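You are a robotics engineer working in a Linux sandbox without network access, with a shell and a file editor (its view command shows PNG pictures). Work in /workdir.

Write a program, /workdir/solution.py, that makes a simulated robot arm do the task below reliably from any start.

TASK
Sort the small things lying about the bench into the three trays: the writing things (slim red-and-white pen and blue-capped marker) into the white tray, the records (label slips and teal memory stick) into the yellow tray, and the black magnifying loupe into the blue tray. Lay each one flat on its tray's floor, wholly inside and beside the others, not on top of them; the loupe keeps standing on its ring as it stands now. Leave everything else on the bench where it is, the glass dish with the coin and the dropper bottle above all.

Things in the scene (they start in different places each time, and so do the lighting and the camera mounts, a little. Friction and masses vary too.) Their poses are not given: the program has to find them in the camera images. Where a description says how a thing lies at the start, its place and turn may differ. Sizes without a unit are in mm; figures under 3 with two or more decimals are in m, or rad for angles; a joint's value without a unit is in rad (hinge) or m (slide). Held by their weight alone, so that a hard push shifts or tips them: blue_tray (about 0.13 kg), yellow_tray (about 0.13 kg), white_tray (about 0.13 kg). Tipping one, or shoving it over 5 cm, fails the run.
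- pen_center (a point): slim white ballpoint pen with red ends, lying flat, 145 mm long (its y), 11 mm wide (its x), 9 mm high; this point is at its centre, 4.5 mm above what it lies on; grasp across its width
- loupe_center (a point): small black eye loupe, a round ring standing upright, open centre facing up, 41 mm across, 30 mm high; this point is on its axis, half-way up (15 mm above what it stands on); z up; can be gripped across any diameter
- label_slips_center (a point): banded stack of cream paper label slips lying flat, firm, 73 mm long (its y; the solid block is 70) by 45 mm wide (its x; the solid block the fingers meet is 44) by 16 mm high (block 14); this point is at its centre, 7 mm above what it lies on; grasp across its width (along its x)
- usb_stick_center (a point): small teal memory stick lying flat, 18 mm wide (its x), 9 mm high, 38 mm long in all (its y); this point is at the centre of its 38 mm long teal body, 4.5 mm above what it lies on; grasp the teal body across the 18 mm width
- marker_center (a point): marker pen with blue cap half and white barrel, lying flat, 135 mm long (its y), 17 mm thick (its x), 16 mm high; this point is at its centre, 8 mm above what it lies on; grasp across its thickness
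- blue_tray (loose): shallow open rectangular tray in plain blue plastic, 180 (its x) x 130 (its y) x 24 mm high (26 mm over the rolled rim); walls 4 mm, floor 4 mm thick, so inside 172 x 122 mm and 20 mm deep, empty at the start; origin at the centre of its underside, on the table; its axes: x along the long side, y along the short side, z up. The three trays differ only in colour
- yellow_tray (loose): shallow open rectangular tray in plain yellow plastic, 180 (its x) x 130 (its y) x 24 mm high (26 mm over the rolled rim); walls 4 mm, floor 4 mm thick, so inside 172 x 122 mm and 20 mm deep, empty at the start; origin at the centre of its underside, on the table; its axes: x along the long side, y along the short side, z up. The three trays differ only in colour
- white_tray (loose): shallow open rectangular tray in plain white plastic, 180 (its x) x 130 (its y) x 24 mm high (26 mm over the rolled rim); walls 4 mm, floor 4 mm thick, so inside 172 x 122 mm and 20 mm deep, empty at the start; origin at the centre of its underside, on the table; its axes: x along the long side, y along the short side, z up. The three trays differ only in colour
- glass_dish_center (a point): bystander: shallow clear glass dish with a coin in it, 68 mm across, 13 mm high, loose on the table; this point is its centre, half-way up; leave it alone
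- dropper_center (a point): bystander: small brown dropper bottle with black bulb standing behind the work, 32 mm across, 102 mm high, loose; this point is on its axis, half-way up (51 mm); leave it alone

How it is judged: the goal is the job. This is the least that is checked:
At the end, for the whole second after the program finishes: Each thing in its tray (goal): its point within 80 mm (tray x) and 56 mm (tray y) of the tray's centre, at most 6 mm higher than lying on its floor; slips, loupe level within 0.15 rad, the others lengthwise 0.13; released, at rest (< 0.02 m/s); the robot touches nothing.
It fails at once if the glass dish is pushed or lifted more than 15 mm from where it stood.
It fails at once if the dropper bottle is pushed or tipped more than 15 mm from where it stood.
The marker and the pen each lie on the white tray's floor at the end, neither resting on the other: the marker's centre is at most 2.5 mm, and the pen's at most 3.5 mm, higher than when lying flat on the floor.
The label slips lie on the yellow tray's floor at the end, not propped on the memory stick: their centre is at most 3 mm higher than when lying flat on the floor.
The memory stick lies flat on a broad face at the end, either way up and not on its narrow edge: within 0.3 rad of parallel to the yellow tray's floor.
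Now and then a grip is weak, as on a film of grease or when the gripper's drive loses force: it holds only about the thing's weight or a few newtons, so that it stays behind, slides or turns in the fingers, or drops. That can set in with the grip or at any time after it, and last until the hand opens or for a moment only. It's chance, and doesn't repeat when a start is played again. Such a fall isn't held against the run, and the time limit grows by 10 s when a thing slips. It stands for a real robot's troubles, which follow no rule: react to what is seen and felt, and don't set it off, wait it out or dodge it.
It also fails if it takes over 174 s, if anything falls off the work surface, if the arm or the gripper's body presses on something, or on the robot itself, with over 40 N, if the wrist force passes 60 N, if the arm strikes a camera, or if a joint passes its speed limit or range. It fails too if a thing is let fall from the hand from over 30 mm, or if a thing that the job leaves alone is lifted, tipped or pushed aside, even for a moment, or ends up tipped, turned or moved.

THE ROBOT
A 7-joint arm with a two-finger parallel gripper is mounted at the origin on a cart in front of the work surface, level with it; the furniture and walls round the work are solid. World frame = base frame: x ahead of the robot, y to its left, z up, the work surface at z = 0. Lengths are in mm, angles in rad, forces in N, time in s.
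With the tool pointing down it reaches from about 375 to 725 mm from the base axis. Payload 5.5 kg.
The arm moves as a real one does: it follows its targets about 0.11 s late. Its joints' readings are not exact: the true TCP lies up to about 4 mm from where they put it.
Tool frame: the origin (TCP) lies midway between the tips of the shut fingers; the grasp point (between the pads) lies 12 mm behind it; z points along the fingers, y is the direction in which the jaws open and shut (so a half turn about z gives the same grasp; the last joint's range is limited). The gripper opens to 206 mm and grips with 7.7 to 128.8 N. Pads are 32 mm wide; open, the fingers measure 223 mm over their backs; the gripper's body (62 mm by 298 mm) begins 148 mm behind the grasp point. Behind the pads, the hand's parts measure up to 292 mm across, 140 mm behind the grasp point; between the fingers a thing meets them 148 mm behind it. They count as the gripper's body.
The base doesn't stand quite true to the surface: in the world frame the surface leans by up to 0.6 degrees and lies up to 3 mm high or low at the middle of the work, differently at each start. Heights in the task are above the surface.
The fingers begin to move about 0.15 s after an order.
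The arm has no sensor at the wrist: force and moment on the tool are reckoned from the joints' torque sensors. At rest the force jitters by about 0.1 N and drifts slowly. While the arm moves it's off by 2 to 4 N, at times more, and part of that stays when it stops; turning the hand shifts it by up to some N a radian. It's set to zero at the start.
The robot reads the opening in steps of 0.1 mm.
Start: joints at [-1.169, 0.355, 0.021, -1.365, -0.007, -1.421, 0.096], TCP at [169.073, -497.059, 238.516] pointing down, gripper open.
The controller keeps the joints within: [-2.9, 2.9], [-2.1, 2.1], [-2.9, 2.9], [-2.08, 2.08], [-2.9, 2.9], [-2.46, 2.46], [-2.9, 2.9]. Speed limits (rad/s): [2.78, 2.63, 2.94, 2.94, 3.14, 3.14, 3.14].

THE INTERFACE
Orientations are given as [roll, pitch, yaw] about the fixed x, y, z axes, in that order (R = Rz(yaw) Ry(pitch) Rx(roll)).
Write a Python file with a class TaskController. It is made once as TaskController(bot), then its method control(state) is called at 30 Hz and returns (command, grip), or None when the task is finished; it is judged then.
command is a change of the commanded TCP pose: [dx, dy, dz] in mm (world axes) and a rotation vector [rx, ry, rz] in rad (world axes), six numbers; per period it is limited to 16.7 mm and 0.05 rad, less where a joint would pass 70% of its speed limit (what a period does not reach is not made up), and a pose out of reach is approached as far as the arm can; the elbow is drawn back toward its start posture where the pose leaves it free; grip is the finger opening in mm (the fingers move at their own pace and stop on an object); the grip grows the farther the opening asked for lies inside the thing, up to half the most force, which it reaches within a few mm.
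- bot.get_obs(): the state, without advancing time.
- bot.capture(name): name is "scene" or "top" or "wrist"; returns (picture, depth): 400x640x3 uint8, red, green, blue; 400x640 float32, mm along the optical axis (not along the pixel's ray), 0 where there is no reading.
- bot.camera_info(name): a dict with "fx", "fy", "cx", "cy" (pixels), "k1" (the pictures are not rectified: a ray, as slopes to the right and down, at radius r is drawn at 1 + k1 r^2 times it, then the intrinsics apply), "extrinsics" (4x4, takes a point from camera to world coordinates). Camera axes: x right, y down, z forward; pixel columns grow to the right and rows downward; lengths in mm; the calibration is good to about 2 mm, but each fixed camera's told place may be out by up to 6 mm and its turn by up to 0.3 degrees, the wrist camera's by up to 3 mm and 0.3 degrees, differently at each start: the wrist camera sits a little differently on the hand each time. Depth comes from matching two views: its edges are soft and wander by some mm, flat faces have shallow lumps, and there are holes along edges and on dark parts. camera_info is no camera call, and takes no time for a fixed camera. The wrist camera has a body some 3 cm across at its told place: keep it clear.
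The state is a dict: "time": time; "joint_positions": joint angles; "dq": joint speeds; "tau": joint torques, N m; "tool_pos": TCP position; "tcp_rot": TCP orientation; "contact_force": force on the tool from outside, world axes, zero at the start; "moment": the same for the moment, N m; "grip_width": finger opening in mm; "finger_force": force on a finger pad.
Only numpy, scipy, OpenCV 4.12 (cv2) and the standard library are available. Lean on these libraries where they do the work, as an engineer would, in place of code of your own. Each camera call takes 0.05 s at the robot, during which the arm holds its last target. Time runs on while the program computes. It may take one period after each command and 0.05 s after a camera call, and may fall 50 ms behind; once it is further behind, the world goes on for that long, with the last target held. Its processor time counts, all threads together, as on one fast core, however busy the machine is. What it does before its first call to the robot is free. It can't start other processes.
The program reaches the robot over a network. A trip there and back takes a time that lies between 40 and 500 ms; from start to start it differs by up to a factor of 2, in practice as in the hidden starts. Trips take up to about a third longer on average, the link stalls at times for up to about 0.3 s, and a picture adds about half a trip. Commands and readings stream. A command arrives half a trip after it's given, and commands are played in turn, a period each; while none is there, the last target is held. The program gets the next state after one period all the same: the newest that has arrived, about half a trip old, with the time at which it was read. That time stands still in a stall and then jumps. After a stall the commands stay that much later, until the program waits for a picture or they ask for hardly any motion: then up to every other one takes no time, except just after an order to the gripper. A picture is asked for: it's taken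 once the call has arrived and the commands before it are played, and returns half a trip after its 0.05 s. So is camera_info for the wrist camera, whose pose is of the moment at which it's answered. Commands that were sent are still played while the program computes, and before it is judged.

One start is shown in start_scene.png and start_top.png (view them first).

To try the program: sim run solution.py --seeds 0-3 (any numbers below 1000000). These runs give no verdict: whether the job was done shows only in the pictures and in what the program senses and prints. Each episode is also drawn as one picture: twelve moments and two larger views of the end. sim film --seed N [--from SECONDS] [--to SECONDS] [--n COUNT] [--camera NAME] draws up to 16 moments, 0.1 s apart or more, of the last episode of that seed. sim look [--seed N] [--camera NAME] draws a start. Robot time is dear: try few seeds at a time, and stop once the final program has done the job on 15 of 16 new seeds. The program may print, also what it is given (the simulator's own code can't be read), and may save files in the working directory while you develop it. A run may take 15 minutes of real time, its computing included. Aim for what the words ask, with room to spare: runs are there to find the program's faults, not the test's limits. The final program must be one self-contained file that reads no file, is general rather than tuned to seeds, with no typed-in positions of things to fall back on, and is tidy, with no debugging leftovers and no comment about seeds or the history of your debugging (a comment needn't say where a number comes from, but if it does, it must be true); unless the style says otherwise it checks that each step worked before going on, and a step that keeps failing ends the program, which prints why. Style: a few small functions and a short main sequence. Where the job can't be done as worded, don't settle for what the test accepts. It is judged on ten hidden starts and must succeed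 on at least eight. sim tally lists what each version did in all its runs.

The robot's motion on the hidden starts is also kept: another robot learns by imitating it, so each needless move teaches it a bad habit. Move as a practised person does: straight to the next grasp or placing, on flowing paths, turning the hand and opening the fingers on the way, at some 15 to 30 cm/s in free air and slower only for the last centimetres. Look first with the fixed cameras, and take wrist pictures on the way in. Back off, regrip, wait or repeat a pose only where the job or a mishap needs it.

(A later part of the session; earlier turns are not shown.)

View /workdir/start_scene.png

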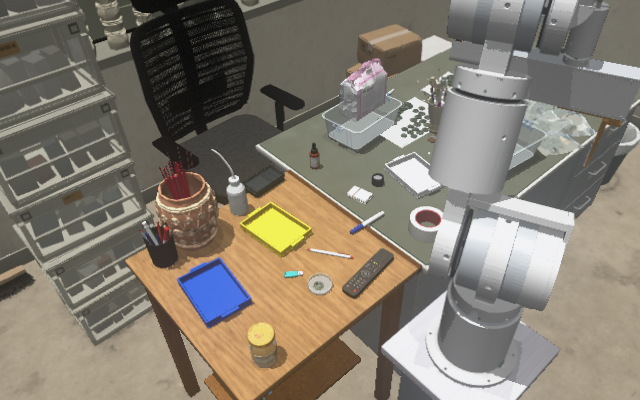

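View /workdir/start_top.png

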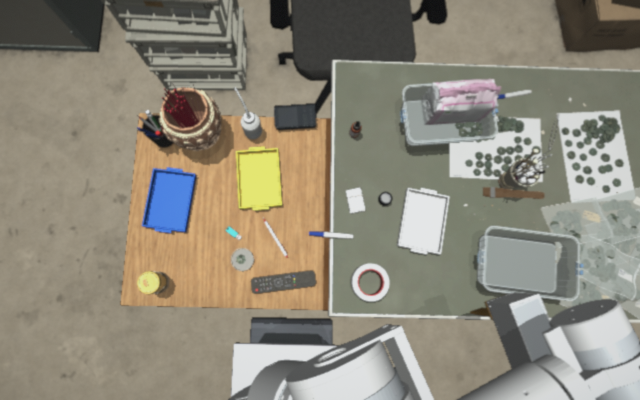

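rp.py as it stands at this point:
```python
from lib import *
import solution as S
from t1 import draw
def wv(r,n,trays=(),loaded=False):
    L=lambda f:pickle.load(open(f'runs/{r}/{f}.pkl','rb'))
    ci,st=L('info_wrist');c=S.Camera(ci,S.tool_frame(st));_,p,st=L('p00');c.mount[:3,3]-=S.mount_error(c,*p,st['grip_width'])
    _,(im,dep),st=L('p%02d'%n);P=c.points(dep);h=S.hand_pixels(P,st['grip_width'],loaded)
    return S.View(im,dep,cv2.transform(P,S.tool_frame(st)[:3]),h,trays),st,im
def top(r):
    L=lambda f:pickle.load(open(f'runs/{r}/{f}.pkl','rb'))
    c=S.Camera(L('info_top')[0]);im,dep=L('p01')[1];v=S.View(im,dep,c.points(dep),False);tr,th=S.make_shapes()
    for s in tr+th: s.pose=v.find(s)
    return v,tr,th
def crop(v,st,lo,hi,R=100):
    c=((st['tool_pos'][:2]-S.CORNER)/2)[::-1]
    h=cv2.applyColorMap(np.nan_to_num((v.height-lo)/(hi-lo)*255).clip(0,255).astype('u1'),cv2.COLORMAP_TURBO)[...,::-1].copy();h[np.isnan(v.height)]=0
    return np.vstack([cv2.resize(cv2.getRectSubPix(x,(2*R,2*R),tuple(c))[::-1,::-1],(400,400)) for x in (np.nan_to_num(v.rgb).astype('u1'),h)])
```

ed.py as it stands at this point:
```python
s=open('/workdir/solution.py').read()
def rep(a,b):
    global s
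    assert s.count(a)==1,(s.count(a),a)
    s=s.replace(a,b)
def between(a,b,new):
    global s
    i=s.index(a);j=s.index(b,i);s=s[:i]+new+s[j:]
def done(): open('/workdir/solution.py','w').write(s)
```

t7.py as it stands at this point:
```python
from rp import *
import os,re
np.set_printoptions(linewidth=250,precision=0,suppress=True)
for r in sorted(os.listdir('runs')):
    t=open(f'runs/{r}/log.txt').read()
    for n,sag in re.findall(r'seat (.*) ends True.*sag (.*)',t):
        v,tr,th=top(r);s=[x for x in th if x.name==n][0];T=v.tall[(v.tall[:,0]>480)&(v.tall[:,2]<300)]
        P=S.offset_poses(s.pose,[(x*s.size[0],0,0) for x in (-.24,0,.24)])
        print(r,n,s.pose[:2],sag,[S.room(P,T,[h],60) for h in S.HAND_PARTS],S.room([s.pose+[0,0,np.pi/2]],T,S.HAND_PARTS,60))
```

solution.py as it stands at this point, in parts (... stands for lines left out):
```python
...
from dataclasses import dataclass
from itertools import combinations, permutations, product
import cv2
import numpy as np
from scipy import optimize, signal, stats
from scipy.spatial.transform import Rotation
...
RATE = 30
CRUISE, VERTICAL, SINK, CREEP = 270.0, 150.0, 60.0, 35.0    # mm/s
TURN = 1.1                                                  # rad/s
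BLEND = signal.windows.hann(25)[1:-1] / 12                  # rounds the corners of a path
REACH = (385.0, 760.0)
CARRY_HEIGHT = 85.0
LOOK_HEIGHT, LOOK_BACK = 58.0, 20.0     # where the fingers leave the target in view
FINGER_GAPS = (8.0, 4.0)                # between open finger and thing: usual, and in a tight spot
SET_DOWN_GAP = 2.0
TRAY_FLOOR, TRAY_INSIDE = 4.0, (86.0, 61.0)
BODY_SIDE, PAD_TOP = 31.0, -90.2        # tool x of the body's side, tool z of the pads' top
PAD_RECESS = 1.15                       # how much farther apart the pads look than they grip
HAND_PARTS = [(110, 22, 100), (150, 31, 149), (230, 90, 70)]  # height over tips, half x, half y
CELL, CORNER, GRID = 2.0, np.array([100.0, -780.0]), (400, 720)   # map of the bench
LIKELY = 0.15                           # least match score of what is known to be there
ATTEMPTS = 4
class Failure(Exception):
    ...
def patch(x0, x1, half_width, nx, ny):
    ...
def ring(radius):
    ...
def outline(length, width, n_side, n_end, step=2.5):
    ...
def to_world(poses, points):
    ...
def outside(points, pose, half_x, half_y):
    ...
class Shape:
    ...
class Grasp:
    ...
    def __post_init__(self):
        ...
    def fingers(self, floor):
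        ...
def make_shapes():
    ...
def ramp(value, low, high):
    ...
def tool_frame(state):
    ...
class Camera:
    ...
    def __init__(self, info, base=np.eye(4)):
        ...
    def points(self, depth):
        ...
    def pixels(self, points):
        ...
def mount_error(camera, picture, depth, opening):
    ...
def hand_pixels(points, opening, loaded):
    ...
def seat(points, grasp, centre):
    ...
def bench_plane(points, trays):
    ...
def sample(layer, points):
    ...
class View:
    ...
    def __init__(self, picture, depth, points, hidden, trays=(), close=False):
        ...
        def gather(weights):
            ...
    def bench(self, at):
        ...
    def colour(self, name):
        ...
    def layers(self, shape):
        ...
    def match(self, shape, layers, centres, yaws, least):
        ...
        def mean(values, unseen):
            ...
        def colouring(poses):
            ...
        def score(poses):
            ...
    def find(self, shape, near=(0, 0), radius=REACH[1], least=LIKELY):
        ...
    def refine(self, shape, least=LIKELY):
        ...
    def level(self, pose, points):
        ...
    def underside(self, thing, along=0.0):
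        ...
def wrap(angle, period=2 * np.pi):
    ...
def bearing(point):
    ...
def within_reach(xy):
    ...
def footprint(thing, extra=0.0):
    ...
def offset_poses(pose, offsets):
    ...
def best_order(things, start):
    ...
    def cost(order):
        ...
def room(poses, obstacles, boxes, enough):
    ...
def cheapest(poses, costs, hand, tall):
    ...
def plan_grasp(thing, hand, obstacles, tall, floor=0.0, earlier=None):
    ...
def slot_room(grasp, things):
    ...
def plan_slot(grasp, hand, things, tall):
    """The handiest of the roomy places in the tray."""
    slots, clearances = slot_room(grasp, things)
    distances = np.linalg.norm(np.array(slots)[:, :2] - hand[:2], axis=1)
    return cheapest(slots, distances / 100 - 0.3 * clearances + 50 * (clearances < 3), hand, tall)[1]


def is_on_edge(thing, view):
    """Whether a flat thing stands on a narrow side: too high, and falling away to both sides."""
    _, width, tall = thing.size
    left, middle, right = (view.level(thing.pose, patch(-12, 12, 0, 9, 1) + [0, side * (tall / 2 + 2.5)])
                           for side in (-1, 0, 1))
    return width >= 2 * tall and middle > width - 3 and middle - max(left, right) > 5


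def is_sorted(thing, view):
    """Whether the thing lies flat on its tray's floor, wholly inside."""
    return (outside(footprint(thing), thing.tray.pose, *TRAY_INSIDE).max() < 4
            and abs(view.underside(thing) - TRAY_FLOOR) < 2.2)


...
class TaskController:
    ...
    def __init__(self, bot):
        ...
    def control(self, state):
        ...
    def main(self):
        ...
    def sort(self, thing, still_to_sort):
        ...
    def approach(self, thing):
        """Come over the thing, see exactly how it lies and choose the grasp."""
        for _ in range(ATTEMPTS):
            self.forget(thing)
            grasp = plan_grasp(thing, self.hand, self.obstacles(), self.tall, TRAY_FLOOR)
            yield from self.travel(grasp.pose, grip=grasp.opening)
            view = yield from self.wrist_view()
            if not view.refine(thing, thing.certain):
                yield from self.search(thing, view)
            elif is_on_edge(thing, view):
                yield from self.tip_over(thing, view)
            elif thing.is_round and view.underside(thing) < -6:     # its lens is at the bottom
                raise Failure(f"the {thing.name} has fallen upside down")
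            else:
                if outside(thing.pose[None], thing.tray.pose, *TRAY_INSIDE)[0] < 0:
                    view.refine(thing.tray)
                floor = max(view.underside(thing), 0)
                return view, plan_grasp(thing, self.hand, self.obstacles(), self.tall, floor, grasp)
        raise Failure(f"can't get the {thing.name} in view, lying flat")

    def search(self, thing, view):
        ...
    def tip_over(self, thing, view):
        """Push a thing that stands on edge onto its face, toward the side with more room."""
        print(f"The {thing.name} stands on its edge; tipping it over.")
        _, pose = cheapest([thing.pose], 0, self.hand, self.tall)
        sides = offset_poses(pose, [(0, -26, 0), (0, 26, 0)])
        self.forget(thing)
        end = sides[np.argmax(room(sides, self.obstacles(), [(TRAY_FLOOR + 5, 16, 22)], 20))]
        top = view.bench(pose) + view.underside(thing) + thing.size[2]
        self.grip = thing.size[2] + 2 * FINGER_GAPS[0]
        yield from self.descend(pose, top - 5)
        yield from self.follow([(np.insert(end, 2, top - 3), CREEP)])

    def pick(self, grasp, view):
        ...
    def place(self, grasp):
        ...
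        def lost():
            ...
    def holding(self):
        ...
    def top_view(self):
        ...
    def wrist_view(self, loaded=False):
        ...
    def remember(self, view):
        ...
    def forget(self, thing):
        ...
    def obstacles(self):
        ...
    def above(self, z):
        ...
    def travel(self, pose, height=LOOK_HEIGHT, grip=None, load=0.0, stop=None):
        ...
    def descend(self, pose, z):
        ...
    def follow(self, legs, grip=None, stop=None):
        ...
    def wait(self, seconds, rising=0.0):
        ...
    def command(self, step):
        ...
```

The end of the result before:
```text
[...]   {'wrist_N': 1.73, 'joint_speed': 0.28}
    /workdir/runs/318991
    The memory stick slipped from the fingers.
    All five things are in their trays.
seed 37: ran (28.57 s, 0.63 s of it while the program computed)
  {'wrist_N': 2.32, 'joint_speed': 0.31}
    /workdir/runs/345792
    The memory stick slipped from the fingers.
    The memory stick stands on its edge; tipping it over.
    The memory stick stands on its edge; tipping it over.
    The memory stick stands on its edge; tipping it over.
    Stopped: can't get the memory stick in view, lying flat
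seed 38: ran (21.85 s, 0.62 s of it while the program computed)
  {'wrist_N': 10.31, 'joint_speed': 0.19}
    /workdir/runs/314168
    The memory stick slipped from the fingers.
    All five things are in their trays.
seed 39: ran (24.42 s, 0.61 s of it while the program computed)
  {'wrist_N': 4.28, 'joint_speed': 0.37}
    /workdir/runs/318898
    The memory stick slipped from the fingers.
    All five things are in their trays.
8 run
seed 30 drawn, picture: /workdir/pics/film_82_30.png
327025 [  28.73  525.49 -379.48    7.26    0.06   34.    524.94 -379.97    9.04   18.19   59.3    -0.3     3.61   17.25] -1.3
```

```bash
cd /workdir; for r in 295879 345792 336284 327025; do echo == $r; grep -A16 DROP runs/$r/log.txt | cut -c1-130; done; python3 - <<'E'
from rp import *
import re
np.set_printoptions(linewidth=250,precision=1,suppress=True)
o=[]
for r,ns in ((295879,(3,4,5,6)),(345792,(3,4,5,6)),(336284,(4,)),(327025,(4,))):
  for n in ns:
    v,st,im=wv(r,n);o.append(cv2.resize(im[110:290,240:360],None,fx=3,fy=3))
    m=re.search(r'pic %d wrist.*\n  find memory stick \S+ \[(.*?)\]'%n,open(f'runs/{r}/log.txt').read())
    if m: print(r,n,np.array([v.level(np.array(m[1].split(),float),S.patch(-12,12,0,9,1)+[0,y]) for y in range(-16,17,2)]))
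save('a.png',np.vstack([np.hstack(o[:5]),np.hstack(o[5:])]))
E
```

View /workdir/a.png

```text
== 295879
DROP memory stick [515.   186.59  84.63  -0.11]
pic 3 wrist t 12.38 [478.53 238.98  58.56] w 34.0 f 0.0
  find memory stick 0.21 [510.42 240.22   2.88] d [12.16  3.87  3.04] under 8.3 bench -5.0
  find yellow tray 0.62 [475.46 252.25   2.97] d [ 2.16  0.65 -0.01] under 4.1 bench -5.2
descend [510.42 240.22  -0.26] 3.8 from [478.5  239.44  58.    -0.16]
pic 4 wrist t 17.22 [486.28 242.6   58.56] w 34.0 f 0.0
  find memory stick 0.27 [510.03 243.83   2.89] d [4.58 6.28 3.15] under 10.0 bench -5.0
  find yellow tray 0.62 [477.39 252.05   2.98] d [ 1.93 -0.2   0.  ] under 4.1 bench -5.2
descend [510.03 243.83  -0.25] 5.4 from [486.12 242.66  58.    -0.26]
pic 5 wrist t 21.96 [491.1  247.59  58.55] w 34.0 f 0.0
  find memory stick 0.28 [510.06 243.92   2.87] d [-0.15  0.96  3.13] under 11.2 bench -5.1
descend [510.06 243.92  -0.27] 10.1 from [490.85 247.97  58.    -0.25]
pic 6 wrist t 27.12 [490.91 248.84  58.42] w 34.0 f 0.0
  find memory stick 0.31 [512.86 263.8    2.89] d [ 2.8  19.88  0.01] under 10.6 bench -5.1
  find yellow tray 0.56 [474.93 251.94   2.99] d [-2.45 -0.12  0.02] under 4.1 bench -5.3
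descend [512.86 263.8   -0.25] 6.0 from [490.77 249.19  58.    -0.27]
== 345792
DROP memory stick [ 461.89 -120.92   84.01   -0.96]
pic 3 wrist t 11.45 [494.08 -30.95  58.31] w 34.0 f 0.0
  find memory stick 0.00 None d None under 0.0 
  find memory stick 0.30 [ 515.26 -101.51    2.93] d [  3.86 -60.85   3.5 ] under 5.5 bench -2.7
pic 4 wrist t 13.77 [494.7  -97.98  58.05] w 34.0 f 0.0
  find memory stick 0.32 [519.33 -95.8    2.86] d [ 4.07  5.71 -0.07] under 8.1 bench -2.9
descend [519.33 -95.8   -0.28] 9.2 from [495.68 -97.39  58.    -0.21]
pic 5 wrist t 18.95 [500.09 -91.46  58.46] w 34.0 f 0.0
  find memory stick 0.36 [525.02 -77.17   2.85] d [ 5.7  18.63 -0.01] under 8.0 bench -2.5
descend [525.02 -77.17  -0.29] 9.5 from [500.11 -90.26  58.    -0.28]
pic 6 wrist t 24.14 [506.   -72.16  58.44] w 34.0 f 0.0
  find memory stick 0.33 [528.87 -64.     2.88] d [ 3.84 13.17  0.03] under 7.7 bench -2.7
descend [528.87 -64.    -0.26] 9.0 from [505.86 -71.44  58.    -0.29]
== 336284
DROP memory stick [595.8  -52.24  85.     0.23]
pic 3 wrist t 12.57 [554.04  43.46  58.35] w 26.0 f 0.0
  find memory stick 0.00 None d None under 0.0 
  find memory stick 0.31 [584.26  10.52   0.35] d [ 10.43 -37.68   0.14] under 9.6 bench -1.4
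pic 4 wrist t 14.80 [565.28   2.49  58.33] w 34.0 f 0.0
  find memory stick 0.24 [584.44   3.94   0.26] d [ 0.18 -6.58 -0.09] under 9.6 bench -1.1
== 327025
DROP memory stick [ 524.8  -124.12   85.      0.38]
pic 3 wrist t 14.57 [ 497.05 -222.13   58.54] w 34.0 f 0.0
  find memory stick 0.00 None d None under 0.0 
  find memory stick 0.56 [ 507.73 -148.3     0.17] d [-8.47 68.14 -0.1 ] under 8.9 bench 0.1
pic 4 wrist t 16.84 [ 488.4  -151.92   58.59] w 34.0 f 0.0
  find memory stick 0.32 [ 506.46 -152.31    0.18] d [-1.27 -4.01  0.01] under 8.0 bench -0.4
descend [ 506.46 -152.31    0.18] 11.6 from [ 488.01 -151.63   58.      0.17]
pic 5 wrist t 22.13 [ 486.52 -157.37   58.57] w 34.0 f 0.0
  find memory stick 0.75 [ 504.38 -122.52   -0.02] d [-2.08 29.8  -0.2 ] under -0.2 bench -0.4
descend [ 504.38 -122.52   -0.02] 1.9 from [ 486.76 -155.8    58.      0.18]
pic 6 wrist t 27.20 [ 511.72 -375.78   58.16] w 18.2 f 58.8
  find yellow tray 0.52 [ 480.32 -394.3     0.06] d [-6.24 -5.22  0.  ] under 4.3 bench -1.1
  seat memory stick ends False gap 8.0 room 3.8 centre -0.0 -> -0.0 sag 0.1
descend [ 525.49 -379.48    0.06] 7.3 from [ 511.77 -375.49   58.      0.06]
pic 7 wrist t 29.59 [ 525.87 -380.      7.91] w 34.0 f 0.0
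  find memory stick 0.80 [ 526.42 -381.44    0.07] d [ 0.93 -1.96  0.01] under 4.4 bench -0.3
295879 3 [ 4.   4.2  4.4  6.3 12.5 19.4 21.5 21.1 17.2  8.8  4.9  3.9  3.9  3.9  3.8  3.9  3.9]
295879 4 [ 4.2  4.2  4.2  4.1  4.   4.2  5.6 11.9 19.  21.6 21.3 18.  10.3  5.3  4.2  4.2  4.2]
295879 5 [ 4.1  4.1  4.1  4.   4.   4.2  6.7 14.2 20.3 21.6 21.4 17.5 10.   5.1  4.1  4.1  4. ]
295879 6 [ 4.   3.9  4.   4.1  4.1  4.4  6.8 12.8 19.3 21.5 21.6 19.3 13.   6.   4.1  4.1  4. ]
345792 4 [-0.1 -0.1 -0.1 -0.2 -0.   0.3  3.4 12.1 17.1 17.8 17.2 13.4  4.9  0.8  0.2  0.2  0.2]
345792 5 [-0.3 -0.3 -0.3 -0.2 -0.   0.7  5.7 13.2 16.9 17.8 16.7 12.6  4.5  0.9 -0.1 -0.2 -0.2]
345792 6 [-0.3 -0.1 -0.1  0.9  5.3 12.5 16.8 17.7 16.8 12.1  4.5  0.5 -0.   0.1 -0.  -0.1 -0.2]
336284 4 [ 4.   3.9  4.   4.2  4.1  4.1  5.4 10.9 18.6 21.7 21.7 18.9 11.4  5.1  4.5  9.2 14.3]
327025 4 [ 0.1  0.2  0.2  0.1  0.1  0.4  3.  11.1 17.1 18.4 17.8 13.   4.2  0.8  0.2  0.2  0.3]
```

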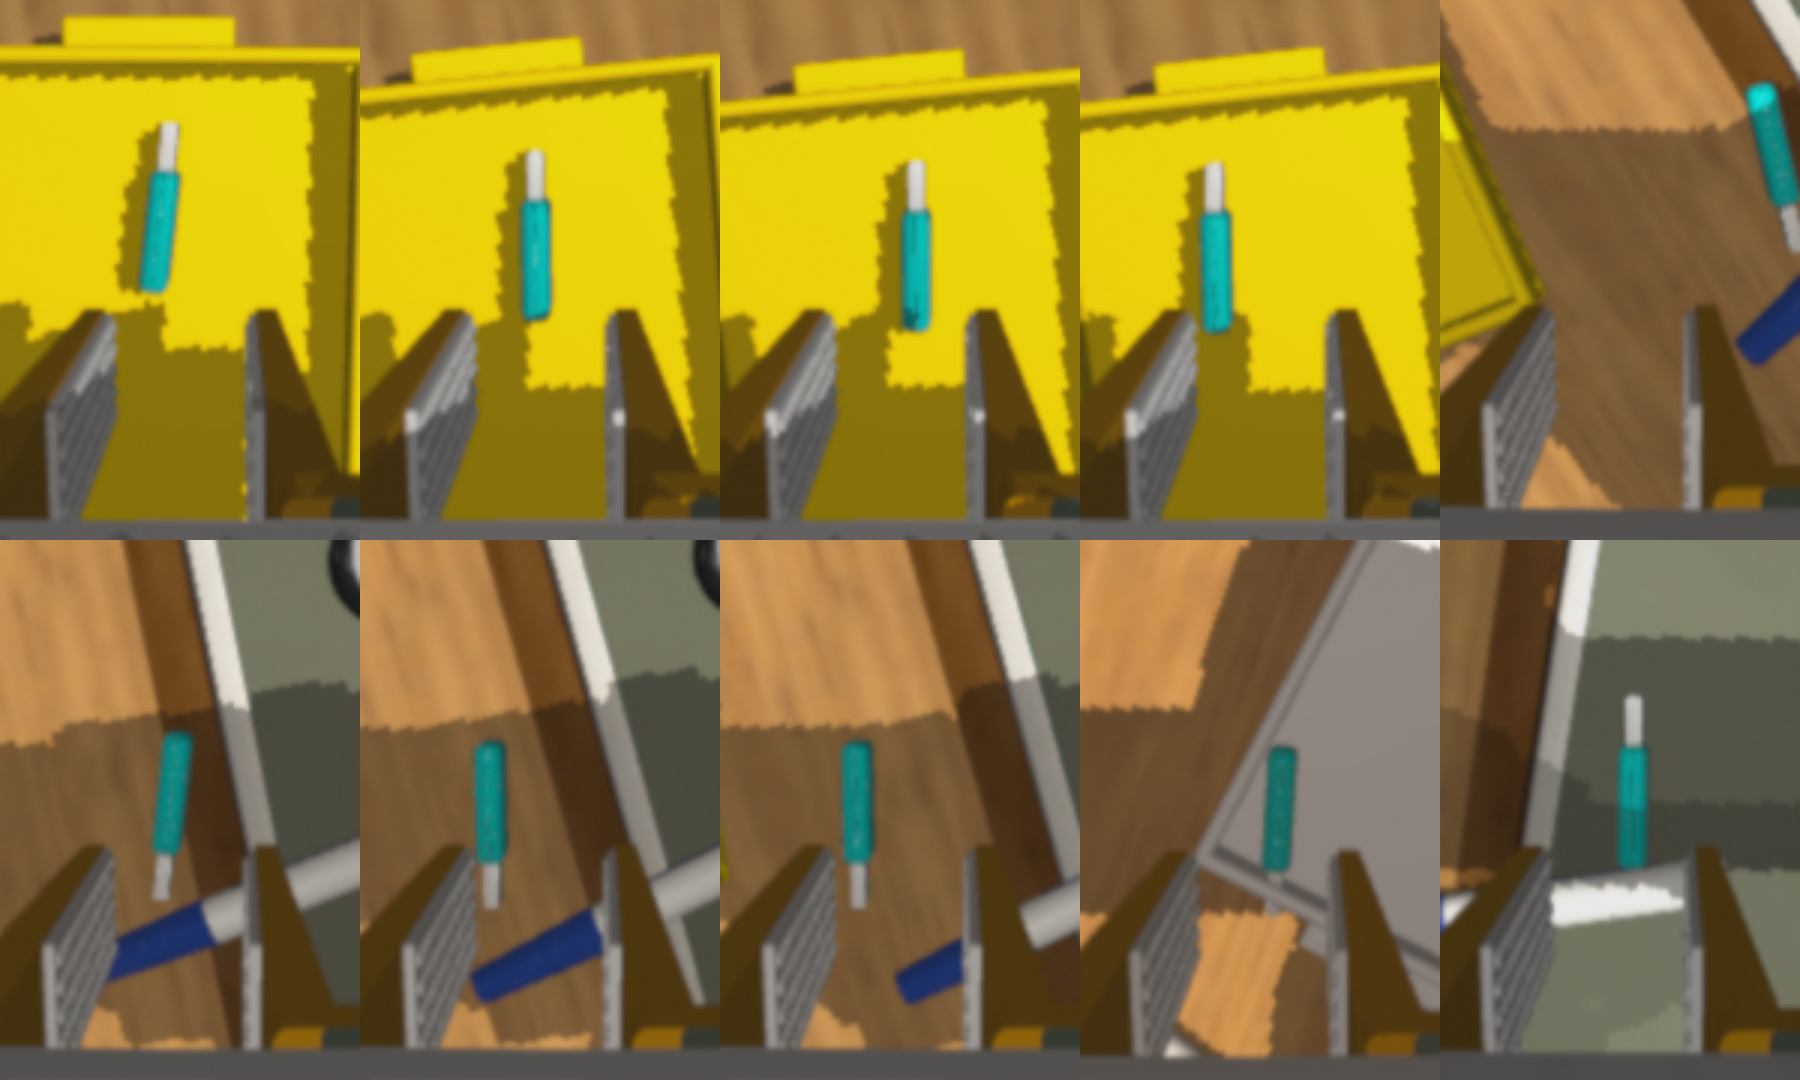

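```bash
cd /workdir; cat > e7.py <<'E'
from ed import *
between("def is_on_edge","def is_sorted",'''def edge_pose(thing, view):
    """The pose of a flat thing's ridge if it stands on a narrow side, else None."""
    _, width, tall = thing.size
    if width < 2 * tall:
        return None
    across = np.arange(-width / 2, width / 2 + 1)
    profile = np.array([view.level(thing.pose, patch(-12, 12, 0, 9, 1) + [0, y]) for y in across])
    ridge = across[profile > profile.max() - 5]
    if profile.max() - profile.min() < width - 3 or len(ridge) > tall + 2:
        return None
    return offset_poses(thing.pose, [(0, ridge.mean(), 0)])[0]


''')
rep("            elif is_on_edge(thing, view):\n","            elif (ridge := edge_pose(thing, view)) is not None:\n                thing.pose = ridge\n")
between("        sides = offset_poses","    def pick",'''        sides = offset_poses(pose, [(0, -23, 0), (0, 23, 0)])
        self.forget(thing)
        here, *there = room([pose] + sides, self.obstacles(), [(TRAY_FLOOR + 5, 16, 22)], 20)
        if min(here, max(there)) < -4:
            raise Failure(f"there is no room to tip the {thing.name} over")
        top = view.bench(pose) + view.underside(thing) + thing.size[2]
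        self.grip = thing.size[2] + 2 * FINGER_GAPS[0]
        yield from self.descend(pose, top - 14)
        yield from self.follow([(np.insert(sides[np.argmax(there)], 2, top - 1), CREEP)])

''')
rep("onto its face, toward the side with more room.","onto its face; a rising push, or it would only slide.")
done()
E
python3 e7.py && bash drop.sh 30,32,37
```

```bash
cd /workdir; sed -n '1,/^class TaskController/p' solution.py; wc -l solution.py; awk 'length>108{print FILENAME":"NR": "length}' solution.py
```

```text
seed 30: ran (24.59 s, 0.72 s of it while the program computed)
  {'wrist_N': 4.43, 'joint_speed': 0.27}
    /workdir/runs/295879
    The memory stick slipped from the fingers.
    All five things are in their trays.
seed 32: ran (27.21 s, 0.76 s of it while the program computed)
  {'wrist_N': 41.2, 'joint_speed': 0.21}
    /workdir/runs/327025
    The memory stick slipped from the fingers.
    All five things are in their trays.
seed 37: ran (22.94 s, 0.82 s of it while the program computed)
  {'wrist_N': 2.43, 'joint_speed': 0.19}
    /workdir/runs/345792
    The memory stick slipped from the fingers.
    All five things are in their trays.
3 run
seed 30 drawn, picture: /workdir/pics/film_85_30.png
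327025 [ 18.07 548.18 -41.15   6.     0.21  26.   549.77 -41.13  23.26  26.    11.82  -3.74   2.79  21.25] -1.61
```

```text
"""Sort pen, marker, label slips, memory stick and loupe into their trays.

The top camera gives the layout; a wrist picture on the way in to each grasp and each
placing gives the exact place and height. Lengths are in mm, angles in rad. A pose on
the bench is (x, y, yaw), yaw along the thing's length; a hand pose is (x, y, z, yaw).
"""
from dataclasses import dataclass
from itertools import combinations, permutations, product

import cv2
import numpy as np
from scipy import optimize, signal, stats
from scipy.spatial.transform import Rotation

cv2.setNumThreads(1)

RATE = 30
CRUISE, VERTICAL, SINK, CREEP = 270.0, 150.0, 60.0, 35.0    # mm/s
TURN = 1.1                                                  # rad/s
BLEND = signal.windows.hann(25)[1:-1] / 12                  # rounds the corners of a path
REACH = (385.0, 760.0)
CARRY_HEIGHT = 85.0
LOOK_HEIGHT, LOOK_BACK = 58.0, 20.0     # where the fingers leave the target in view
FINGER_GAPS = (8.0, 4.0)                # between open finger and thing: usual, and in a tight spot
SET_DOWN_GAP = 2.0
TRAY_FLOOR, TRAY_INSIDE = 4.0, (86.0, 61.0)
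BODY_SIDE, PAD_TOP = 31.0, -90.2        # tool x of the body's side, tool z of the pads' top
PAD_RECESS = 1.15                       # how much farther apart the pads look than they grip
HAND_PARTS = [(110, 22, 100), (150, 31, 149), (230, 90, 70)]  # height over tips, half x, half y
CELL, CORNER, GRID = 2.0, np.array([100.0, -780.0]), (400, 720)   # map of the bench
LIKELY = 0.15                           # least match score of what is known to be there
ATTEMPTS = 4


class Failure(Exception):
    """The job can't go on."""


# ---------------------------------------------------------------- shapes

def patch(x0, x1, half_width, nx, ny):
    """Points filling a rectangle."""
    ys = np.linspace(-half_width, half_width, ny)
    return np.array([(x, y) for x in np.linspace(x0, x1, nx) for y in ys])


def ring(radius):
    angles = np.arange(16) * np.pi / 8
    return radius * np.c_[np.cos(angles), np.sin(angles)]


def outline(length, width, n_side, n_end, step=2.5):
    """Pairs of points just inside and just outside a rectangle's edge."""
    sides = patch(4 - length / 2, length / 2 - 4, width / 2, n_side, 2)
    ends = patch(-length / 2, length / 2, max(width / 2 - 5, 0), 2, n_end)
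    edge = np.r_[sides, ends]
    normal = np.r_[np.sign(sides) * [0, 1], np.sign(ends) * [1, 0]]
    return edge - step * normal, edge + step * normal


def to_world(poses, points):
    """Points of a shape, laid at one pose or at each of many."""
    x, y, yaw = np.moveaxis(np.float32(poses), -1, 0)[..., None]
    u, v = np.float32(points).T
    return np.stack([x + np.cos(yaw) * u - np.sin(yaw) * v,
                     y + np.sin(yaw) * u + np.cos(yaw) * v], -1)


def outside(points, pose, half_x, half_y):
    """How far each point lies outside a rectangle at pose; negative inside."""
    dx, dy = (points[:, :2] - pose[:2]).T
    c, s = np.cos(pose[-1]), np.sin(pose[-1])
    return np.maximum(abs(c * dx + s * dy) - half_x, abs(c * dy - s * dx) - half_y)


@dataclass(eq=False)
class Shape:
    name: str
    size: tuple             # length, width, height
    colours: list           # (colour, points that show it); the first covers the centre
    edge: tuple             # points inside and outside the edge
    tray: "Shape" = None
    slots: tuple = ()       # poses in the tray that leave room for its neighbour
    tips: float = 2.0       # fingertips' height over its underside when held
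    squeeze: float = 1.2    # how far inside it the fingers are asked to go
    is_round: bool = False
    has_cap: bool = False   # looks different after a half turn
    certain: float = 0.35   # least match score when it may be elsewhere
    plug: float = 0.0       # what may stick out beyond an end
    pose: np.ndarray = None


@dataclass
class Grasp:
    """A way to hold a thing: across its width, or by its ends."""
    thing: Shape
    by_ends: bool
    gap: float
    pose: np.ndarray = None
    room: float = None      # clearance of the open fingers

    def __post_init__(self):
        length, width, _ = self.thing.size
        self.length, self.width = (width, length) if self.by_ends else (length, width)
        self.turn = self.by_ends * np.pi / 2
        self.opening = self.width + 2 * (self.gap + self.by_ends * self.thing.plug)

    def fingers(self, floor):
        """The space that the open fingers need: (height, half x, half y)."""
        return floor + 5, 16, self.opening / 2 + 9


def make_shapes():
    """The three trays and the five things."""
    rim = outline(176, 126, 9, 6, 0)[0]
    beside_rim = np.r_[outline(176, 126, 9, 6, 8)]
    white, yellow, blue = trays = [
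        Shape(f"{colour} tray", (180, 130, 18), [(colour, patch(-78, 78, 53, 5, 4))],
              (np.r_[rim, rim], beside_rim))
        for colour in ("white", "yellow", "blue")]
    lanes = [(0, y, 0) for y in (-33, -23, 23, 33)]
    things = [
        Shape("pen", (145, 9, 8),
              [("white", patch(-56, 56, 0, 10, 1)), ("red", patch(-66, 66, 0, 2, 1))],
              outline(130, 9, 10, 1, 3.5), white, lanes, 1.5),
        Shape("marker", (135, 16, 15.3),
              [("white", patch(-62, 18, 3, 6, 2)), ("blue", patch(30, 62, 2, 4, 2))],
              outline(135, 16, 8, 3, 3.5), white, lanes, 3.0, squeeze=1.9, has_cap=True),
        Shape("label slips", (70, 45, 14.2), [("white", patch(-30, 30, 17, 5, 4))],
              outline(72, 45, 6, 4), yellow,
              list(product((-37, 37), (-12, 0, 12), (0, np.pi / 2))), 3.0),
        Shape("memory stick", (38, 18, 9), [("teal", patch(-16, 16, 6, 5, 3))],
              outline(38, 18, 5, 2), yellow,
              list(product((-46, 46), (-12, 0, 12), (0, np.pi / 2))), plug=12.0, certain=0.12),
        Shape("loupe", (41, 41, 25), [("any", ring(8)), ("black", ring(17))],
              (ring(17), ring(24)), blue,
              [(x, 0, a * np.pi / 6) for x in (-25, 25) for a in range(6)], 8.0, squeeze=3.5, is_round=True)]
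    return trays, things


# ---------------------------------------------------------------- seeing

def ramp(value, low, high):
    return np.clip((value - low) / (high - low), 0, 1)


def tool_frame(state):
    frame = np.eye(4)
    frame[:3, :3] = Rotation.from_euler("xyz", state["tcp_rot"]).as_matrix()
    frame[:3, 3] = state["tool_pos"]
    return frame


class Camera:
    """A lens and its mount: camera to world, or camera to tool for the wrist."""

    def __init__(self, info, base=np.eye(4)):
        self.matrix = np.array([[info["fx"], 0, info["cx"]], [0, info["fy"], info["cy"]], [0, 0, 1]])
        self.distortion = np.array([info["k1"], 0, 0, 0])
        self.mount = np.linalg.inv(base) @ info["extrinsics"]
        pixels = np.float32(np.mgrid[:640, :400].T).reshape(-1, 1, 2)
        slopes = cv2.undistortPoints(pixels, self.matrix, self.distortion)
        self.rays = cv2.convertPointsToHomogeneous(slopes).reshape(400, 640, 3)

    def points(self, depth):
        return cv2.transform(self.rays * depth[..., None], self.mount[:3])

    def pixels(self, points):
        local = cv2.transform(points, np.linalg.inv(self.mount)[:3]).reshape(-1, 3)
        pixels = cv2.projectPoints(local, np.zeros(3), np.zeros(3), self.matrix, self.distortion)[0]
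        return np.float32(pixels).reshape(*points.shape[:2], 2)


def mount_error(camera, picture, depth, opening):
    """By how much the wrist camera misplaces the open gripper, in tool axes."""
    x, y, z = camera.points(depth)[depth > 0].T
    dx = np.median(x[(abs(z + 185) < 12) & (abs(y) < 50)]) - BODY_SIDE
    along = PAD_TOP + np.arange(-10, 10, 0.1)
    pads = []
    for side in (-1, 1):
        face = np.median(y[(abs(side * y - opening / 2) < 7) & (abs(z + 45) < 35) & (abs(x - dx) < 10)])
        strip = np.array([[(dx + u, face, w) for w in along] for u in range(5, 14)])
        red, _, blue = cv2.remap(picture, camera.pixels(strip), None, cv2.INTER_LINEAR).mean(0).T
        grey = blue / red                   # steps up from the orange finger to the grey pad
        halfway = (grey[:30].mean() + grey[-30:].mean()) / 2
        pads.append((face, along[np.argmax(grey > halfway)] - PAD_TOP))
    dy, dz = np.mean(pads, 0)
    stretch = (pads[1][0] - pads[0][0]) / (opening + PAD_RECESS) - 1    # error of the depth's scale
    return np.array([dx, dy, dz + 220 * stretch])


def hand_pixels(points, opening, loaded):
    """Where a wrist picture shows the hand or its load; points are in tool axes."""
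    x, y, z = cv2.split(points)
    body = (abs(x) < 40) & (z < -45)
    if loaded:
        body |= (abs(x) < 120) & (abs(y) < opening / 2 + 8) & (abs(z) < 35)
    fingers = (abs(x) < 20) & (abs(abs(y) - opening / 2 - 6) < 9) & (z < 5)
    return cv2.dilate(cv2.dilate(np.uint8(body), np.ones((5, 5))) | fingers, np.ones((7, 7))) > 0


def seat(points, grasp, centre):
    """How the held thing sits, from points in tool axes: its centre's tool x, and its sag."""
    x, y, z = points.reshape(-1, 3).T
    strip = (abs(y) < grasp.width / 5) & (z > -70) & (z < 22) & (abs(x) < grasp.length)
    x, z = x[strip], z[strip]
    clear = (abs(x - centre) < 0.33 * grasp.length) & (x > (12 if grasp.width < 12 else -12))
    if clear.sum() < 10:
        return centre, 6.0
    slope, top = stats.siegelslopes(z[clear][::3], x[clear][::3])
    tilt, half = np.arctan(slope), grasp.length / 2
    if half > 30:
        seen = np.percentile(x[abs(z - top - slope * x) < 6], 99) - (half - 3.5) * np.cos(tilt)
        centre = seen if abs(seen - centre) > 7 else centre
    slid = top + slope * centre + grasp.thing.size[2] - grasp.thing.tips
    return centre, np.clip(slid + half * abs(np.sin(tilt)) - 0.7, 0, 18)


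def bench_plane(points, trays):
    """Coefficients of z = a x + b y + c for the bench top."""
    for tray in trays:
        points = points[outside(points, tray.pose, *TRAY_INSIDE) > 15]
    points = np.float64(points[abs(points[:, 2]) < 25])
    basis, z = np.c_[points[:, :2], np.ones(len(points))], points[:, 2]
    misfit = z - np.median(z)
    for tolerance in (8, 4, 2.5, 2, 1.5, 1.5, 1.5):
        near = abs(misfit) < tolerance
        plane = np.linalg.lstsq(basis[near], z[near], rcond=None)[0]
        misfit = z - basis @ plane
    return plane


def sample(layer, points):
    """A map layer's values at world points; NaN where nothing was seen."""
    cells = np.float32((points - np.float32(CORNER)) / CELL)[..., ::-1]
    values = cv2.remap(layer, cells.reshape(-1, cells.shape[-2], 2), None, cv2.INTER_LINEAR,
                       borderValue=np.nan)
    return values.reshape(points.shape[:-1])


class View:
    """One picture redrawn from straight above: height over the bench, and colours."""

    def __init__(self, picture, depth, points, hidden, trays=(), close=False):
        self.close = close                  # then heights are sharp, but the hand casts a shadow
        solid = cv2.morphologyEx(depth, cv2.MORPH_CLOSE, np.ones((3, 3)))
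        cliffs = cv2.morphologyEx(solid, cv2.MORPH_GRADIENT, np.ones((3, 3))) > 50
        rows, columns = (np.int32(np.rint((points[..., k] - CORNER[k]) / CELL)) for k in (0, 1))
        good = ((depth > 0) & ~(cliffs | hidden) & (points[..., 2] > -40)
                & (rows >= 0) & (rows < GRID[0]) & (columns >= 0) & (columns < GRID[1]))
        points, cells = points[good], (rows * GRID[1] + columns)[good]
        self.plane = bench_plane(points[::23], trays)
        points[:, 2] -= self.bench(points.T)
        self.tall = points[points[:, 2] > 35]

        def gather(weights):
            total = np.bincount(cells, weights, GRID[0] * GRID[1]).reshape(GRID)
            return cv2.GaussianBlur(np.float32(total), (3, 3), 0.55)

        count = gather(None)
        count[count < 0.015] = np.nan
        self.height = gather(points[:, 2]) / count
        self.rgb = cv2.merge([gather(channel) / count for channel in picture[good].T])
        self.dull = np.median(self.rgb[::4, ::4][abs(self.height[::4, ::4]) < 2].min(1))

    def bench(self, at):
        return self.plane[0] * at[0] + self.plane[1] * at[1] + self.plane[2]

    def colour(self, name):
        """How much each cell shows the named colour, from 0 to 1."""
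        r, g, b = cv2.split(self.rgb)
        least, most = np.minimum(np.minimum(r, g), b), np.maximum(np.maximum(r, g), b) + 1
        bright, vivid = ((0.6, 1.4), 0.22) if self.close else ((0.9, 1.9), 0.4)
        return {
            "any": lambda: ramp(most, 0, 1),
            "white": lambda: ramp(least / self.dull, *bright) * ramp(least / most, 0.5, 0.7),
            "black": lambda: ramp(most / self.dull, 1.7, 0.8),
            "red": lambda: ramp(np.minimum(r - g, r - 2 * g + b) / most, -0.03, 0.3),
            "teal": lambda: ramp((g - r) / most, 0.07, vivid) * ramp(abs(g - b) / most, 0.32, 0.2),
            "blue": lambda: ramp((b - np.maximum(r, g)) / most, 0.03, vivid - 0.05),
            "yellow": lambda: ramp((g - b - 2 * np.maximum(r - g, 0)) / most, 0.1, 0.3),
        }[name]()

    def layers(self, shape):
        """The shape's colours, where the height allows for it."""
        tall = shape.size[2]
        plausible = ramp(self.height, tall + 32, tall + 12)
        if shape.tray and (self.close or tall > 12):
            plausible *= ramp(self.height, 0.25 * tall, 0.55 * tall)
        return [self.colour(name) * plausible for name, _ in shape.colours]

    def match(self, shape, layers, centres, yaws, least):
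        """The pose that best fits the shape's colours and edge, or None if it scores under least."""
        doubt = 0.6 if shape.tray else 0.15     # the weight of points that aren't seen

        def mean(values, unseen):
            hidden = np.isnan(values)
            return np.average(np.where(hidden, unseen, values), -1, np.where(hidden, doubt, 1))

        def colouring(poses):
            shares = [mean(sample(layer, to_world(poses, points)), 0.3)
                      for layer, (_, points) in zip(layers, shape.colours)]
            return np.prod(shares, 0) ** (1 / len(shares))

        def score(poses):
            inner, outer = (to_world(poses, points) for points in shape.edge)
            step = (sample(self.height, inner) - sample(self.height, outer)) / shape.size[2]
            relief = np.minimum(ramp(step, 0, 1), ramp(step, 2, 1.3))
            contrast = ramp(sample(layers[0], inner) - sample(layers[0], outer), 0, 1)
            return colouring(poses) * mean(0.6 * relief + 0.4 * contrast, 0.2)

        if not len(centres):
            return None
        starts = []
        for yaw in yaws:
            poses = np.c_[centres, np.full(len(centres), yaw)]
            starts.append(poses[np.argsort(-colouring(poses))[:2400 // len(yaws)]])
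        starts = np.concatenate(starts)
        start = starts[np.argmax(score(starts))]
        simplex = start + np.r_[np.zeros((1, 3)), np.diag([3, 3, 0.05])]
        fit = optimize.minimize(lambda pose: -score(pose), start, method="Nelder-Mead",
                                options=dict(initial_simplex=simplex, xatol=0.1, fatol=1e-3))
        self.score = -fit.fun
        return fit.x if -fit.fun > least else None

    def find(self, shape, near=(0, 0), radius=REACH[1], least=LIKELY):
        """Match the shape, turned any way, to the blobs of its width and colour in a circle."""
        _, width, tall = shape.size
        layers = self.layers(shape)
        blob = np.nan_to_num(layers[0] * (1 + bool(shape.tray) * ramp(self.height, 0, tall + 4)))
        core, around = (cv2.blur(blob, (int(k * width / CELL) | 1,) * 2) for k in (0.7, 2))
        stride = 1 + (width > 12) + (width > 50)
        centres = np.argwhere((core - around)[::stride, ::stride] > 0.15) * stride * CELL + CORNER
        centres = centres[np.linalg.norm(centres - near[:2], axis=1) < radius]
        yaws = np.radians(range(0, 1 if shape.is_round else 360 if shape.has_cap else 180, 5))
        return self.match(shape, layers, centres, yaws, least)

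    def refine(self, shape, least=LIKELY):
        """Correct the pose of a shape that is about where it was believed; False if it isn't."""
        if shape.tray:
            pose = self.find(shape, shape.pose, 35, least)
        else:
            pose = self.match(shape, self.layers(shape), shape.pose[:2] + patch(-21, 21, 21, 15, 15),
                              shape.pose[2] + np.array([-0.04, 0, 0.04]), least)
        if pose is not None:
            shape.pose = pose
        return pose is not None

    def level(self, pose, points):
        """The median height of an area, or 0 if it is hidden."""
        heights = sample(self.height, to_world(pose, points))
        return np.nanmedian(heights) if np.isfinite(heights).any() else 0.0

    def underside(self, thing, along=0.0):
        """How high over the bench the thing lies, at a place along its length."""
        return self.level(thing.pose, patch(along - 10, along + 10, 0, 9, 1)) - thing.size[2]


# ---------------------------------------------------------------- planning

def wrap(angle, period=2 * np.pi):
    return (angle + period / 2) % period - period / 2


def bearing(point):
    return np.arctan2(point[1], point[0])


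def within_reach(xy):
    radius = np.linalg.norm(xy, axis=-1, keepdims=True)
    return xy * np.clip(radius, *REACH) / radius


def footprint(thing, extra=0.0):
    """Points covering the thing where it lies, made longer by extra at each end."""
    half = thing.size[0] / 2 + extra
    return to_world(thing.pose, ring(half) if thing.is_round else patch(-half, half, thing.size[1] / 2, 19, 7))


def offset_poses(pose, offsets):
    return [np.r_[to_world(pose, [(x, y)])[0], pose[2] + turn] for x, y, turn in offsets]


def best_order(things, start):
    """The shortest round in which no thing is left lying in the way of another's grasp."""
    blocked = {(a, b): outside(footprint(b), a.pose, 20, a.size[1] / 2 + 22).min() < 0
               for a, b in permutations(things, 2)}

    def cost(order):
        origins = [start] + [thing.tray.pose for thing in order]
        return (sum(np.linalg.norm(thing.pose[:2] - origin[:2]) for thing, origin in zip(order, origins))
                + 1000 * sum(blocked[pair] for pair in combinations(order, 2)))

    return min(permutations(things), key=cost)


def room(poses, obstacles, boxes, enough):
    """The clearance, up to enough, of boxes (height, half x, half y) at each pose."""
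    close = obstacles[np.linalg.norm(obstacles[:, :2] - poses[0][:2], axis=1) < 260]
    needs = [(close[close[:, 2] > height], half_x, half_y) for height, half_x, half_y in boxes]
    return np.array([min(outside(points, pose, *half).min(initial=enough) for points, *half in needs)
                     for pose in poses])


def cheapest(poses, costs, hand, tall):
    """The cost and pose, either way round, that best spares the arm and clears tall things."""
    ranked = []
    for pose, cost in zip(poses, costs - room(poses, tall, HAND_PARTS, 22)):
        cost += np.linalg.norm(pose[:2] - within_reach(pose[:2]))
        for twist in wrap(pose[2] - bearing(pose) + np.array([0, np.pi])):
            yaw = bearing(pose) + twist
            strain = 0.4 * abs(twist) + 20 * max(abs(twist) - 2.3, 0)
            ranked.append((cost + abs(yaw - hand[3]) + strain, *pose[:2], yaw))
    cost, *pose = min(ranked)
    return cost, np.array(pose)


def plan_grasp(thing, hand, obstacles, tall, floor=0.0, earlier=None):
    """Grasp near the middle and across the width; a short thing by its ends if only that fits."""
    length, width, _ = thing.size
    slack = 5 if earlier else 18            # how far the thing may lie from where it is believed
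    others = obstacles[outside(obstacles, thing.pose, length / 2 + thing.plug, width / 2) > slack]
    ranked = []
    for by_ends, gap in product((False, True) if width < length < 100 else (False,), FINGER_GAPS):
        grasp = Grasp(thing, by_ends, gap)
        if thing.is_round:
            offsets = np.outer(np.arange(16) / 16, [0, 0, np.pi])
        else:
            offsets = np.outer(np.linspace(-0.24, 0.24, 13), [grasp.length, 0, 0])
        poses = offset_poses(thing.pose + [0, 0, grasp.turn], offsets)
        fingers = [grasp.fingers(floor)]
        costs = (0.2 * abs(offsets[:, 0]) - 0.6 * gap - room(poses, others, fingers, 4)
                 + 10 * (by_ends != bool(earlier and earlier.by_ends)))
        cost, grasp.pose = cheapest(poses, costs, hand, tall)
        grasp.room, = room([grasp.pose], others, fingers, 4)
        ranked.append((cost, grasp))
    return min(ranked, key=lambda entry: entry[0])[1]


def slot_room(grasp, things):
    """The thing's places in its tray, with the hand's yaw, and the clearance at each."""
    thing, tray = grasp.thing, grasp.thing.tray
    slots = offset_poses(tray.pose, np.add(thing.slots, [0, 0, grasp.turn]))
    walls = to_world(tray.pose, outline(*2 * np.array(TRAY_INSIDE), 30, 22, 0)[0])
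    taken = np.vstack([walls] + [footprint(other, other.plug) for other in things if other is not thing])
    boxes = [grasp.fingers(0), (0, grasp.length / 2, grasp.width / 2)]
    return slots, room(slots, np.insert(taken, 2, np.inf, 1), boxes, 12)


def plan_slot(grasp, hand, things, tall):
    """The handiest of the roomy places in the tray."""
    slots, clearances = slot_room(grasp, things)
    distances = np.linalg.norm(np.array(slots)[:, :2] - hand[:2], axis=1)
    return cheapest(slots, distances / 100 - 0.3 * clearances + 50 * (clearances < 3), hand, tall)[1]


def edge_pose(thing, view):
    """The pose of a flat thing's ridge if it stands on a narrow side, else None."""
    _, width, tall = thing.size
    if width < 2 * tall:
        return None
    across = np.arange(-width / 2, width / 2 + 1)
    profile = np.array([view.level(thing.pose, patch(-12, 12, 0, 9, 1) + [0, y]) for y in across])
    ridge = across[profile > profile.max() - 5]
    if profile.max() - profile.min() < width - 3 or len(ridge) > tall + 2:
        return None
    return offset_poses(thing.pose, [(0, ridge.mean(), 0)])[0]


def is_sorted(thing, view):
    """Whether the thing lies flat on its tray's floor, wholly inside."""
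    return (outside(footprint(thing), thing.tray.pose, *TRAY_INSIDE).max() < 4
            and abs(view.underside(thing) - TRAY_FLOOR) < 2.2)


# ---------------------------------------------------------------- acting

class TaskController:
722 solution.py
solution.py:137: 109
solution.py:377: 111
solution.py:660: 111
solution.py:682: 110
```

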